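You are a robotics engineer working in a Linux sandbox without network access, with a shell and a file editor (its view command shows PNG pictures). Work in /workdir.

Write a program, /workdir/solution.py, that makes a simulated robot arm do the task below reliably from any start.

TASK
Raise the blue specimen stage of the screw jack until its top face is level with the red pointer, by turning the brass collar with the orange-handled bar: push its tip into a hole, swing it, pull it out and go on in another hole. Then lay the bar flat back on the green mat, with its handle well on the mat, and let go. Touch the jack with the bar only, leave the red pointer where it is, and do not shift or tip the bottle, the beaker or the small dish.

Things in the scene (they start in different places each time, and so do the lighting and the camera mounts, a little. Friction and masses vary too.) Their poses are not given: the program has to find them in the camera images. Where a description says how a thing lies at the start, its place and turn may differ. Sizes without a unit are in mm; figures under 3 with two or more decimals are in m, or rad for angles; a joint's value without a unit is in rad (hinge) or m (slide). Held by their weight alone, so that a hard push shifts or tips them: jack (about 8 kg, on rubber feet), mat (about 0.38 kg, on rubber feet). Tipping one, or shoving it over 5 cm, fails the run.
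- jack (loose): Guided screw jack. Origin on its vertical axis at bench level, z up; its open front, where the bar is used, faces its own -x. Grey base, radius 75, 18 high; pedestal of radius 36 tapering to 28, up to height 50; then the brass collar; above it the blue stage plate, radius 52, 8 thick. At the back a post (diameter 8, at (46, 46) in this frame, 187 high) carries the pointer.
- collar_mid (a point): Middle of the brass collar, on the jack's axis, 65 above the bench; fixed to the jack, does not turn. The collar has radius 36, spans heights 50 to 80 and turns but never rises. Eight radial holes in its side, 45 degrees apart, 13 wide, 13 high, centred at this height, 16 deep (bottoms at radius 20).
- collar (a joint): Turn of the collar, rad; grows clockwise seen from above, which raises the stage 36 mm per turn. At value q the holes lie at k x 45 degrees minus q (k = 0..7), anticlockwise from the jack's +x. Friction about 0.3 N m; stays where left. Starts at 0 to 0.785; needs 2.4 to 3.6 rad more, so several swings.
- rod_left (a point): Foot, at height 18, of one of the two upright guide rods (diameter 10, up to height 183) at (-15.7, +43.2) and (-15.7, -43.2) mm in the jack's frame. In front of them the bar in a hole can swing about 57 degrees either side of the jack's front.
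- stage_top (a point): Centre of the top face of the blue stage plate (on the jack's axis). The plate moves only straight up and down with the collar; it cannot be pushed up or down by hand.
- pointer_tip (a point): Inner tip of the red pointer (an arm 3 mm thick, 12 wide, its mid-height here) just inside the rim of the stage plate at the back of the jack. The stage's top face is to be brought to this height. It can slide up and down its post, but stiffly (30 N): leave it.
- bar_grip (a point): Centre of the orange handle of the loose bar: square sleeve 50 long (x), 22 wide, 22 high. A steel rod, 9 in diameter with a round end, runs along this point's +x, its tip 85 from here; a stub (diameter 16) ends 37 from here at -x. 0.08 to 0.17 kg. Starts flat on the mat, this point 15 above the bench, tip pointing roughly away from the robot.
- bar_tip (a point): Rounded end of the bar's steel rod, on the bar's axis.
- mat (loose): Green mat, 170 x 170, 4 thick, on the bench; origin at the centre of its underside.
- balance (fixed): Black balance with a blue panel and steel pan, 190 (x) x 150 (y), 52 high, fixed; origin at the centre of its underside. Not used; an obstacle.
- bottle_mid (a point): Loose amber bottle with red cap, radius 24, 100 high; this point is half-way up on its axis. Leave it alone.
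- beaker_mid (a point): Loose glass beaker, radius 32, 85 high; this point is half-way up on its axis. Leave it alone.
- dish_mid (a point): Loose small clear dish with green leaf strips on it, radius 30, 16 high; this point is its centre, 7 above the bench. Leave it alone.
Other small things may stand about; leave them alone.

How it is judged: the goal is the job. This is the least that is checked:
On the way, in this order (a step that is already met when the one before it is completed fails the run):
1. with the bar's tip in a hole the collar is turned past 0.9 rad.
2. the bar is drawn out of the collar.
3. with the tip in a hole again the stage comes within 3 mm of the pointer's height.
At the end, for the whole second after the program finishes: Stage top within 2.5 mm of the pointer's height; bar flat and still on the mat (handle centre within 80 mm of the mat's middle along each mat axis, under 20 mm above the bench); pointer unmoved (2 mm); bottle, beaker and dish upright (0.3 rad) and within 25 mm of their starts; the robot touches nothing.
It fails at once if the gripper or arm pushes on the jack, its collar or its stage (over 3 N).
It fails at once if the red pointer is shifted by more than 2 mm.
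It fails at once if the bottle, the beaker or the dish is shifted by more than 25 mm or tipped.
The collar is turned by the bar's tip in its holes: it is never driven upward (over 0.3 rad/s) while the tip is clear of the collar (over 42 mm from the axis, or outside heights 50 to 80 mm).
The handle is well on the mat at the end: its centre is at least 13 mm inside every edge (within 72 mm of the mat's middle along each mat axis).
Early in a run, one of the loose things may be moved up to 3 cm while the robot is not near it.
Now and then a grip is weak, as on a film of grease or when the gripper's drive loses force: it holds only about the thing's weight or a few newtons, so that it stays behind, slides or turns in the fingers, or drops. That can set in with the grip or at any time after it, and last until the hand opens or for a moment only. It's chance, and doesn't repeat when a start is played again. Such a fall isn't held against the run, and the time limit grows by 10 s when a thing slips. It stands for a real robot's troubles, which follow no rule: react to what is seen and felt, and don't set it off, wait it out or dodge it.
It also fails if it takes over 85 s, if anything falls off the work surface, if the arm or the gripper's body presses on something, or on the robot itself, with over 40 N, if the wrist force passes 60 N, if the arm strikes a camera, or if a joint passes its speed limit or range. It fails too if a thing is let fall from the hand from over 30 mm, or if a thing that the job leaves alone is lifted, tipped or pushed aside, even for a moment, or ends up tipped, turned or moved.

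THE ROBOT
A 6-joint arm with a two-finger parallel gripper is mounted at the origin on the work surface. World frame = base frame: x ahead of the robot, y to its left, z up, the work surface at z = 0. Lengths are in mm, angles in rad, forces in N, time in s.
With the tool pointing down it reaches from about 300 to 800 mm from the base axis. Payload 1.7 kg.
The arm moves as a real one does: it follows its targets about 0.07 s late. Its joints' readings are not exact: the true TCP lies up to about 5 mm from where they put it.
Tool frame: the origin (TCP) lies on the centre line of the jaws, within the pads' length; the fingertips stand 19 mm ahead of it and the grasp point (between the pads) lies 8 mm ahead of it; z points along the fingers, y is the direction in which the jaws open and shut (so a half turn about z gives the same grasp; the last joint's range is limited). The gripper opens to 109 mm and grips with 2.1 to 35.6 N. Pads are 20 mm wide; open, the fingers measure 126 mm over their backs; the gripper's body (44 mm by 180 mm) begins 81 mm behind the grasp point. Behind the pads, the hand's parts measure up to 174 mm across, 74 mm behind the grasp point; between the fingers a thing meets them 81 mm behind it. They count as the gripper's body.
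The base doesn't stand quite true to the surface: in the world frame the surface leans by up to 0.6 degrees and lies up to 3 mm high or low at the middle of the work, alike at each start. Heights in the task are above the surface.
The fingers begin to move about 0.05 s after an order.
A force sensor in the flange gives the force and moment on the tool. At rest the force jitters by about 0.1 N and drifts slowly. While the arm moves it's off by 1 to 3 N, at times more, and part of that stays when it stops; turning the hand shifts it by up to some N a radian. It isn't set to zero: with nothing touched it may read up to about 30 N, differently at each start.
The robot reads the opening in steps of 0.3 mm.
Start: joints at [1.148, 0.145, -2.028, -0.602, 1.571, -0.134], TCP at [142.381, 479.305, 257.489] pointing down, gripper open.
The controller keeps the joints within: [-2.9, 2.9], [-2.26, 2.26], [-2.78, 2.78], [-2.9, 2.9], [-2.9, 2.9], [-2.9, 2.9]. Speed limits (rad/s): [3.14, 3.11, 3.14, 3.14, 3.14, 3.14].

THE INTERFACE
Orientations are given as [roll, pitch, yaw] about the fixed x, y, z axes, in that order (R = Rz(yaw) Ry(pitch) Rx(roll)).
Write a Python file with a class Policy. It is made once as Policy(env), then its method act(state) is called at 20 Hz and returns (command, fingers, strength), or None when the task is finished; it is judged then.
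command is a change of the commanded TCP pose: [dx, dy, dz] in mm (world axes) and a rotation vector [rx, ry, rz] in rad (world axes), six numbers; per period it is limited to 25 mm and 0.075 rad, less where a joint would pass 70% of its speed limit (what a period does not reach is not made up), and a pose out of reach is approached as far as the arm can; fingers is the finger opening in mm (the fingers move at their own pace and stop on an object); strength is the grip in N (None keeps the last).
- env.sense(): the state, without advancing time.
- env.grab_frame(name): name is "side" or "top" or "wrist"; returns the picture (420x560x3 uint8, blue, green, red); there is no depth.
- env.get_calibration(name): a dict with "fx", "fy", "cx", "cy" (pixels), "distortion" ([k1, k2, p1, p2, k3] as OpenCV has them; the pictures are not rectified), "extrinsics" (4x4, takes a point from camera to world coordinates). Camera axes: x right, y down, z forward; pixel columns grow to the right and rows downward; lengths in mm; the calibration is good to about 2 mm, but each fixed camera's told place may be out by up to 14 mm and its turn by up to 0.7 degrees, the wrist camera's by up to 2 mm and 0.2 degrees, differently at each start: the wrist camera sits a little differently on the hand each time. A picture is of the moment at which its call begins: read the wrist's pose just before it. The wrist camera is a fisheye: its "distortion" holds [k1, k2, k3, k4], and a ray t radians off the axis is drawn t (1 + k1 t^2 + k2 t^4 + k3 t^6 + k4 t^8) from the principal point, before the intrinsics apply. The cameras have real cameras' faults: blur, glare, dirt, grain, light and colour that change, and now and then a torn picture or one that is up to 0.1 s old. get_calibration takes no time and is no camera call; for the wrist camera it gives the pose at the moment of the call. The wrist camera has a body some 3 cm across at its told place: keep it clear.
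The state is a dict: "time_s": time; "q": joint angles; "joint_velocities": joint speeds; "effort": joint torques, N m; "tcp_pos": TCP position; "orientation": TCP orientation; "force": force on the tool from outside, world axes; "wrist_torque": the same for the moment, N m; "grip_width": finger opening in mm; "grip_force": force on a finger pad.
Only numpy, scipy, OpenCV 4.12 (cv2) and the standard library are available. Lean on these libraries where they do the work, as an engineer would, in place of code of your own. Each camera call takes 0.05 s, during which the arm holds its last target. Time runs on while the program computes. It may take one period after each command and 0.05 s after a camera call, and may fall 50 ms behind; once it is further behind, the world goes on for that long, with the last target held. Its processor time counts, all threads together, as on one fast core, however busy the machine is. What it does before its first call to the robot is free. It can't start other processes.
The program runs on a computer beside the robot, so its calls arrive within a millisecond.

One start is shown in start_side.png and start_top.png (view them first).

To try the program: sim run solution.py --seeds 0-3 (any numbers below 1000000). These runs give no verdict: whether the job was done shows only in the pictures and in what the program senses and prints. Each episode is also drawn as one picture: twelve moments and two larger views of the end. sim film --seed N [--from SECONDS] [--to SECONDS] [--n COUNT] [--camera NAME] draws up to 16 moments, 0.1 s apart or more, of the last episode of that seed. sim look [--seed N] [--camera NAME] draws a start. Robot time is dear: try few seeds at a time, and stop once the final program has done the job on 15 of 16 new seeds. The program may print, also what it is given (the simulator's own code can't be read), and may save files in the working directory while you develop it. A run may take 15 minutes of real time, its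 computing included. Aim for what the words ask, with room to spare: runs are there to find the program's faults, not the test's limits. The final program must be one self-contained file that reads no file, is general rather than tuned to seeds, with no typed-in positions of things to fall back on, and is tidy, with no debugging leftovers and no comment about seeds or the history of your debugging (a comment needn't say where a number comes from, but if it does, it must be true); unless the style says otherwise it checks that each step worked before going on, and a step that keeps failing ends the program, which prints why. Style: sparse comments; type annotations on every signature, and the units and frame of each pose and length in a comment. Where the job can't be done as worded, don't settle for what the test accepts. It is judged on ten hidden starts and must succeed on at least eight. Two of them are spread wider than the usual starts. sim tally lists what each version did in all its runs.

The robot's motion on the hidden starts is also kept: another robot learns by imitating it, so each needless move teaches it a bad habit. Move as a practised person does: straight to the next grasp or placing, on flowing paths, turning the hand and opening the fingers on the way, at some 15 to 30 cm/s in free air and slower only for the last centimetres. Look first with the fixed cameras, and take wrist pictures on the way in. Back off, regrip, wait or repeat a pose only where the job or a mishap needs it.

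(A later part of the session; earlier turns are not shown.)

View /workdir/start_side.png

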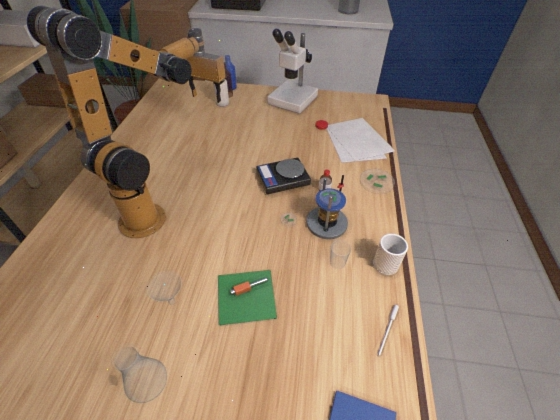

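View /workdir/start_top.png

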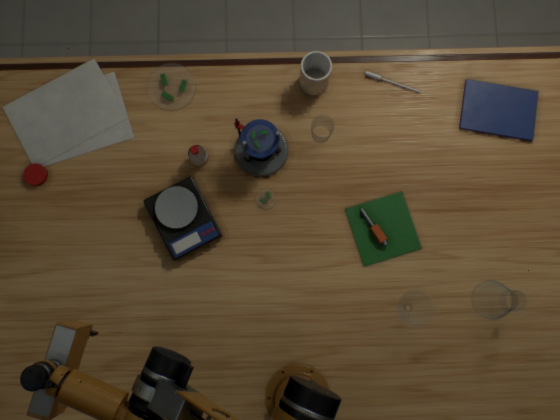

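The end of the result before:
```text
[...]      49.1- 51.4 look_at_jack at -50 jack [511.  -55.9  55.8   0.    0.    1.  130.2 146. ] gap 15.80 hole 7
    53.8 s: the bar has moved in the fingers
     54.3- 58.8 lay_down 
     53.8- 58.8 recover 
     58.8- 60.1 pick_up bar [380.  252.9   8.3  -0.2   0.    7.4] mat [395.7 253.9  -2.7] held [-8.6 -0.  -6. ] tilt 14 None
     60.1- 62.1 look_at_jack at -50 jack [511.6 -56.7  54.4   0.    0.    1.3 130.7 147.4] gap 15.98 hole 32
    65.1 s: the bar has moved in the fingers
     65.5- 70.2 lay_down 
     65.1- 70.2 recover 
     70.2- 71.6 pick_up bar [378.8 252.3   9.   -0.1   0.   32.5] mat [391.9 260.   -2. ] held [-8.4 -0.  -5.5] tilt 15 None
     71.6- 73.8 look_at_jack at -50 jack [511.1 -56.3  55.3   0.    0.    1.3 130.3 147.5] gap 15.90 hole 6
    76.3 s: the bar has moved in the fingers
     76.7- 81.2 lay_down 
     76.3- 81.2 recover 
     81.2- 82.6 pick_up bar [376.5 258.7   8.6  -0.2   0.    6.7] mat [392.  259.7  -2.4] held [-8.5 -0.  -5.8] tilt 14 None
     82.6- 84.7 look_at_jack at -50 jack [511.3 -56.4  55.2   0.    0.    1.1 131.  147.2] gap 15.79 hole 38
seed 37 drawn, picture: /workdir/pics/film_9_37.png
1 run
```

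```bash
cd /workdir; ls data; python3 - <<'E'
import pickle,glob,numpy as np,cv2
np.set_printoptions(precision=2,suppress=True,linewidth=200)
I=[]
for f in ['data/r_1799217002_487.pkl',sorted(glob.glob('data/r_*_511.pkl'))[0]]:
    log,im,fits=pickle.load(open(f,'rb'))
    for k,n,g,p,h,s in fits[:60]:
        if n=='held_outline': print(k,g,p-g,h)
    for k in [4,6,7]+[k for k in range(12,25) if im[k][1]=='look_at_jack'][:3]: I.append(im[k][4])
cv2.imwrite('z.png',np.vstack([np.hstack(I[i:i+3]) for i in range(0,12,3)]))
for l in log[235:330]: print(l['tag'],round(l['time_s'],2),l['cmd'],l['tcp_pos'],l['force']-log[0]['force'],round(l['grip_width'],1),round(l['grip_force'],1))
E
```

View /workdir/z.png

```text
p2_1799215935.pkl
p2_1799215970.pkl
r_1799216913_651.pkl
r_1799217002_487.pkl
r_1799217120_682.pkl
r_1799217154_510.pkl
start_1799215199298.pkl
start_1799215199715.pkl
Traceback (most recent call last):
  File "<stdin>", line 4, in <module>
IndexError: list index out of range
```

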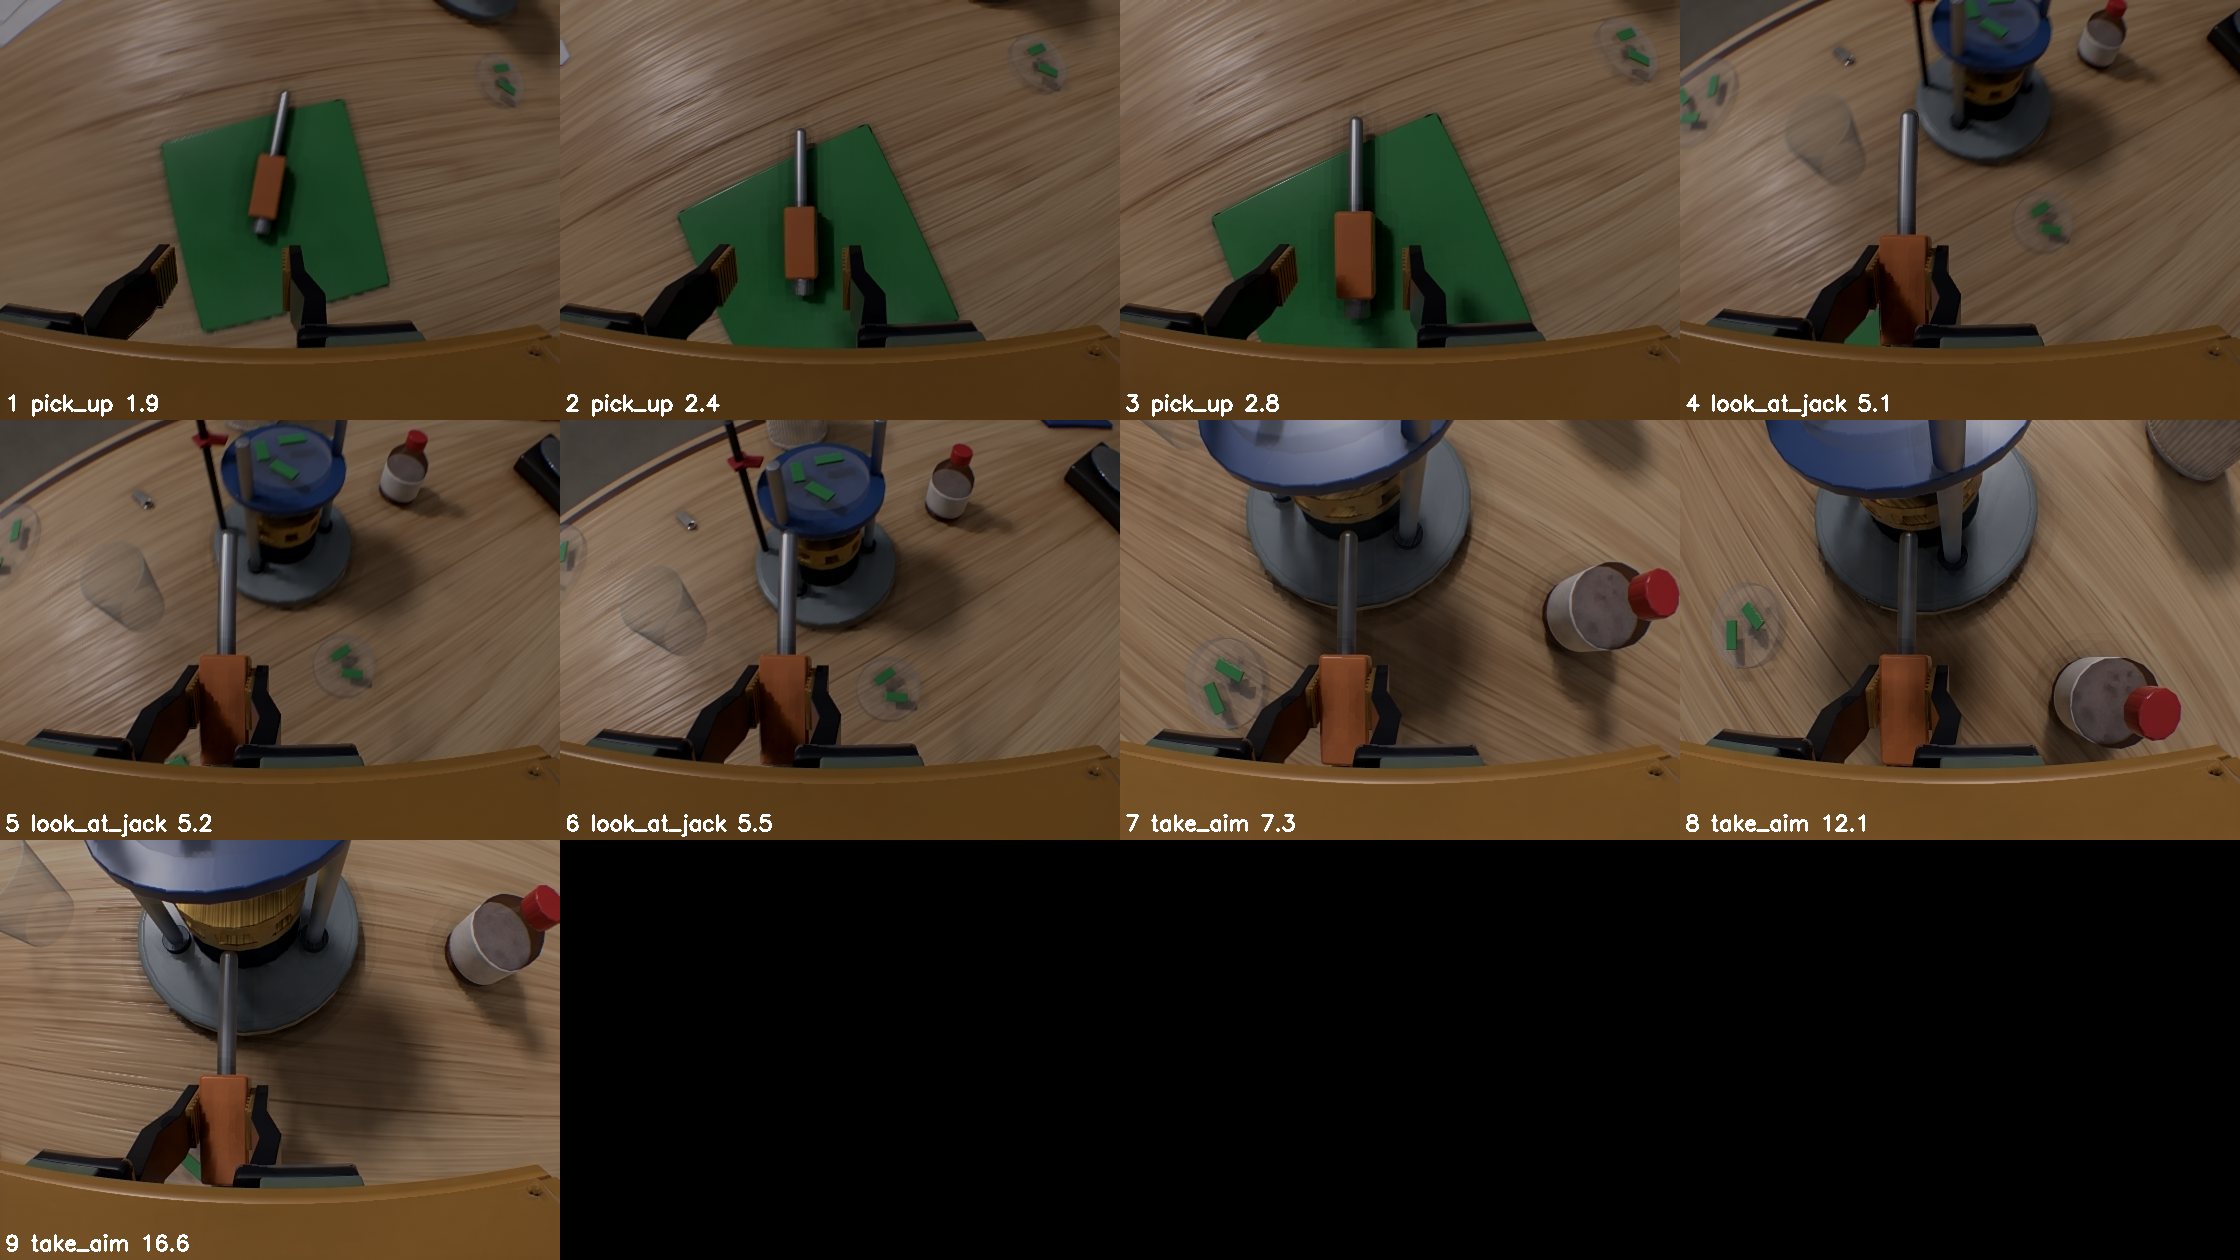

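```bash
cd /workdir; python3 - <<'E'
import pickle,glob,numpy as np,cv2
np.set_printoptions(precision=2,suppress=True,linewidth=200)
I=[]
for f in ['data/r_1799217002_487.pkl','data/r_1799217154_510.pkl']:
    log,im,fits=pickle.load(open(f,'rb'))
    for k,n,g,p,h,s in fits[:40]:
        if n=='held_outline': print(k,g,p-g,h)
    for k in [4,6,7]+[k for k in range(12,25) if im[k][1]=='look_at_jack'][:3]: I.append(im[k][4])
cv2.imwrite('z.png',np.vstack([np.hstack(I[i:i+3]) for i in range(0,12,3)]))
for l in log:
  if 22.3<l['time_s']<24.9: print(l['tag'],round(l['time_s'],2),l['cmd'],l['tcp_pos'],l['force']-log[0]['force'],round(l['grip_width'],1),round(l['grip_force'],1))
E
```

View /workdir/z.png

```text
7 [364.47  73.79  55.53   0.     0.02   0.31] [ 0.88  2.64  0.04  0.   -0.01  0.  ] {'handle': 2, 'rod': 17, 'tip': 4}
8 [365.87  74.15  58.02   0.     0.01   0.31] [ 1.65  0.78  0.02  0.   -0.    0.  ] {'handle': 3, 'rod': 19, 'tip': 8}
9 [366.03  74.3   58.62   0.     0.01   0.31] [ 1.7   0.8   0.01  0.   -0.    0.  ] {'handle': 2, 'rod': 25, 'tip': 9}
10 [366.05  74.35  58.72   0.     0.01   0.31] [ 1.7   0.77  0.01  0.   -0.    0.  ] {'handle': 2, 'rod': 23, 'tip': 9}
16 [365.05  73.06  57.42   0.     0.     0.32] [ 3.16  1.51 -0.    0.    0.   -0.  ] {'handle': 2, 'rod': 30, 'tip': 7}
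17 [365.89  73.19  58.31   0.     0.     0.32] [ 3.02  1.47 -0.01  0.    0.   -0.  ] {'handle': 2, 'rod': 30, 'tip': 9}
18 [366.31  73.48  58.68   0.    -0.     0.32] [ 3.    1.41 -0.    0.    0.   -0.  ] {'handle': 2, 'rod': 28, 'tip': 9}
19 [366.39  73.85  58.79   0.    -0.     0.32] [ 3.02  1.47 -0.01  0.    0.   -0.  ] {'handle': 2, 'rod': 30, 'tip': 9}
27 [364.41  72.45  56.18   0.     0.     0.32] [ 3.2   1.41  0.01  0.   -0.   -0.  ] {'handle': 2, 'rod': 20, 'tip': 6}
28 [365.39  72.63  57.27   0.     0.     0.33] [ 3.16  1.34  0.01  0.    0.   -0.  ] {'handle': 2, 'rod': 28, 'tip': 8}
29 [365.84  72.71  57.6    0.    -0.     0.33] [ 3.1   1.36  0.    0.    0.   -0.  ] {'handle': 2, 'rod': 27, 'tip': 8}
30 [365.99  72.74  57.71   0.    -0.     0.33] [ 3.09  1.29  0.01  0.   -0.   -0.  ] {'handle': 2, 'rod': 26, 'tip': 9}
8 [383.79 -78.12  53.31   0.     0.01   0.19] [ 0.53  0.85  0.04  0.   -0.01 -0.  ] {'handle': 1, 'rod': 16, 'tip': 9}
9 [385.01 -78.82  55.49   0.     0.     0.19] [ 0.42  0.76  0.04  0.   -0.01 -0.  ] {'handle': 1, 'rod': 18, 'tip': 9}
10 [385.32 -79.36  56.18   0.    -0.     0.19] [ 0.39  0.72  0.04  0.   -0.01 -0.  ] {'handle': 1, 'rod': 18, 'tip': 9}
11 [385.54 -79.63  56.35   0.    -0.     0.19] [ 0.4   0.71  0.04  0.   -0.01 -0.  ] {'handle': 1, 'rod': 18, 'tip': 8}
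17 [ 408.18 -134.21   56.38    0.     -0.      0.65] [ 0.16  1.15  0.03  0.   -0.01 -0.  ] {'handle': 1, 'rod': 19, 'tip': 9}
18 [ 408.71 -133.97   56.89    0.     -0.      0.65] [ 0.21  1.06  0.03  0.   -0.   -0.  ] {'handle': 1, 'rod': 20, 'tip': 9}
19 [ 409.02 -133.59   57.09    0.     -0.      0.65] [ 0.19  1.07  0.03  0.   -0.01 -0.  ] {'handle': 1, 'rod': 20, 'tip': 9}
20 [ 409.46 -133.6    57.31    0.     -0.      0.65] [ 0.18  1.02  0.03  0.   -0.   -0.  ] {'handle': 1, 'rod': 20, 'tip': 9}
26 [382.33 -71.65  54.46   0.     0.01   0.12] [ 0.6   0.79  0.03  0.   -0.01 -0.  ] {'handle': 1, 'rod': 17, 'tip': 9}
27 [383.5  -71.8   56.07   0.     0.     0.13] [ 0.55  0.72  0.03  0.   -0.01 -0.  ] {'handle': 1, 'rod': 17, 'tip': 9}
28 [383.93 -71.87  56.72   0.    -0.     0.13] [ 0.53  0.7   0.03  0.   -0.01 -0.  ] {'handle': 1, 'rod': 18, 'tip': 9}
29 [384.05 -71.88  56.88   0.    -0.     0.13] [ 0.49  0.69  0.03  0.   -0.01 -0.  ] {'handle': 2, 'rod': 18, 'tip': 9}
lay_down 22.35 [399.78 225.41 174.5    0.65   0.25] [398.19 210.23 199.57] [ 1.73  2.66 -1.43] 21.9 35.6
lay_down 22.4 [399.84 229.75 165.53   0.65   0.25] [398.62 216.82 195.87] [1.68 2.89 0.34] 21.9 35.6
lay_down 22.45 [399.88 232.85 155.     0.65   0.25] [398.85 222.56 189.76] [ 0.99  2.34 -0.25] 21.9 35.6
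lay_down 22.5 [399.9  234.26 143.39   0.65   0.25] [399.22 227.44 181.72] [ 1.97  3.7  -0.65] 21.9 35.6
lay_down 22.55 [399.91 234.94 132.43   0.65   0.25] [400.31 231.47 172.49] [ 2.01  3.1  -0.91] 21.9 35.6
lay_down 22.6 [399.92 235.56 122.51   0.65   0.25] [401.39 234.09 161.81] [ 0.71  3.51 -0.98] 21.9 35.6
lay_down 22.65 [399.92 236.1  113.65   0.65   0.25] [401.39 235.1  149.56] [ 0.76  2.49 -1.81] 21.9 35.6
lay_down 22.7 [399.93 236.59 105.85   0.65   0.25] [400.85 235.35 137.42] [ 1.39  3.71 -3.22] 21.9 35.6
lay_down 22.75 [399.94 237.    99.13   0.65   0.25] [400.42 235.51 126.76] [ 1.41  3.2  -2.6 ] 21.9 35.6
lay_down 22.8 [399.94 237.35  93.48   0.65   0.25] [400.08 235.73 117.74] [ 1.55  3.22 -1.51] 21.9 35.6
lay_down 22.85 [399.94 237.63  88.95   0.65   0.25] [399.46 235.87 110.01] [ 1.81  3.87 -2.26] 21.9 35.6
lay_down 22.9 [399.95 237.84  85.56   0.65   0.25] [398.69 235.93 103.45] [ 1.14  1.93 -1.45] 21.9 35.6
lay_down 22.95 [399.95 237.98  83.38   0.65   0.25] [397.91 235.95  98.05] [ 1.82  2.19 -2.22] 21.9 35.6
lay_down 23.0 [399.95 237.99  83.18   0.65   0.25] [397.61 236.07  94.04] [ 1.35  2.15 -1.37] 21.9 35.6
lay_down 23.05 [399.95 237.99  81.18   0.65   0.25] [397.62 236.25  91.42] [ 1.85  3.51 -2.23] 21.9 35.6
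lay_down 23.1 [399.95 237.99  78.18   0.65   0.25] [397.78 236.43  90.37] [ 1.11  2.3  -1.72] 21.9 35.6
lay_down 23.15 [399.95 237.99  75.18   0.65   0.25] [398.52 236.81  90.59] [ 1.46  2.55 -1.28] 21.9 35.6
lay_down 23.2 [399.95 237.99  72.18   0.65   0.25] [399.37 237.23  90.07] [ 1.37  1.63 -1.27] 21.9 35.6
lay_down 23.25 [399.95 237.99  69.18   0.65   0.25] [399.65 237.4   87.64] [ 1.67  2.63 -1.54] 21.9 35.6
lay_down 23.3 [399.95 237.99  66.18   0.65   0.25] [399.4  237.36  83.92] [ 1.33  2.08 -1.44] 21.9 35.6
lay_down 23.35 [399.95 237.99  63.18   0.65   0.25] [399.   237.24  79.91] [ 1.69  1.38 -1.39] 21.9 35.6
lay_down 23.4 [399.95 237.99  60.18   0.65   0.25] [398.7  237.14  76.14] [ 1.65  2.45 -2.41] 21.9 35.6
lay_down 23.45 [399.95 237.99  57.18   0.65   0.25] [398.54 237.11  72.71] [ 1.68  2.63 -2.08] 21.9 35.6
lay_down 23.5 [399.95 237.99  54.18   0.65   0.25] [398.49 237.11  69.56] [ 1.69  2.19 -1.84] 21.9 35.6
lay_down 23.55 [399.95 237.99  51.18   0.65   0.25] [398.5  237.13  66.54] [ 2.18  1.52 -0.63] 21.9 35.6
lay_down 23.6 [399.95 237.99  48.18   0.65   0.25] [398.53 237.15  63.58] [ 1.89  1.83 -1.  ] 21.9 35.6
lay_down 23.65 [399.95 237.99  45.18   0.65   0.25] [398.56 237.17  60.63] [ 0.95  2.78 -1.69] 21.9 35.6
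lay_down 23.7 [399.95 237.99  42.18   0.65   0.25] [398.57 237.19  57.67] [ 1.9   2.95 -1.18] 21.9 35.6
lay_down 23.75 [399.95 237.99  39.18   0.65   0.25] [398.59 237.2   54.69] [ 1.51  2.3  -1.35] 21.9 35.6
lay_down 23.8 [399.95 237.99  36.18   0.65   0.25] [398.59 237.2   51.7 ] [ 2.    2.38 -0.79] 21.9 35.6
lay_down 23.85 [399.95 237.99  33.18   0.65   0.25] [398.6 237.2  48.7] [ 1.14  2.28 -0.77] 21.9 35.6
lay_down 23.9 [399.95 237.99  30.18   0.65   0.25] [398.6 237.2  45.7] [ 1.45  1.49 -1.06] 21.9 35.6
lay_down 23.95 [399.95 237.99  27.18   0.65   0.25] [398.59 237.2   42.69] [ 0.96  2.26 -1.2 ] 21.9 35.6
lay_down 24.0 [399.95 237.99  24.18   0.65   0.25] [398.59 237.21  39.69] [ 1.72  2.69 -1.75] 21.9 35.6
lay_down 24.05 [399.95 237.99  21.18   0.65   0.25] [398.59 237.2   36.7 ] [ 1.78  2.75 -0.68] 21.9 35.6
lay_down 24.1 [399.95 237.99  18.18   0.65   0.25] [398.59 237.2   33.7 ] [ 1.77  2.7  -1.03] 21.9 35.6
lay_down 24.15 [399.95 237.99  15.18   0.65   0.25] [398.59 237.2   30.7 ] [ 1.83  2.09 -0.92] 21.9 35.6
lay_down 24.2 [399.95 237.99  13.18   0.65   0.25] [398.58 237.2   27.7 ] [ 2.27  2.82 -1.18] 21.9 35.6
lay_down 24.25 [399.95 237.99  13.18   0.65   0.25] [398.55 237.19  24.7 ] [ 2.32  2.52 -1.66] 21.9 35.6
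lay_down 24.3 [399.95 237.99  13.18   0.65   0.25] [398.37 237.12  22.05] [-2.3  -0.28  9.94] 21.9 38.1
lay_down 24.35 [399.95 237.99  13.18   0.65   0.25] [399.15 236.59  21.89] [ 2.68 -4.08  9.8 ] 25.1 4.9
lay_down 24.4 [399.95 237.99  13.18   0.65   0.25] [399.59 236.51  22.05] [ 5.98 -3.44  5.53] 31.6 3.1
lay_down 24.45 [399.56 237.7   15.12   0.65   0.25] [399.74 236.6   22.11] [ 5.48 -2.75  5.62] 38.6 2.9
lay_down 24.5 [398.78 237.1   19.     0.65   0.25] [399.75 236.64  22.12] [ 4.39 -2.05  5.89] 46.4 3.1
lay_down 24.55 [397.62 236.21  24.82   0.65   0.25] [399.78 237.02  22.73] [ 1.92  2.56 -1.26] 49.9 0.0
lay_down 24.6 [396.07 235.03  32.58   0.65   0.25] [399.12 237.07  24.94] [ 2.18  3.55 -0.  ] 51.2 0.0
lay_down 24.65 [394.33 233.7   41.25   0.65   0.25] [397.33 236.4   28.92] [ 1.26  1.75 -1.64] 51.8 0.0
lay_down 24.7 [392.8  232.53  48.89   0.65   0.25] [395.42 235.79  35.55] [ 1.67  1.91 -0.77] 51.8 0.0
lay_down 24.75 [391.48 231.53  55.49   0.65   0.25] [393.71 235.08  44.12] [ 1.87  1.79 -1.62] 51.8 0.0
lay_down 24.8 [390.37 230.68  61.04   0.65   0.25] [392.51 234.28  53.36] [ 1.49  2.32 -1.4 ] 51.8 0.0
lay_down 24.85 [389.48 229.99  65.52   0.65   0.25] [391.67 233.49  61.86] [ 2.37  2.73 -0.33] 51.8 0.0
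```

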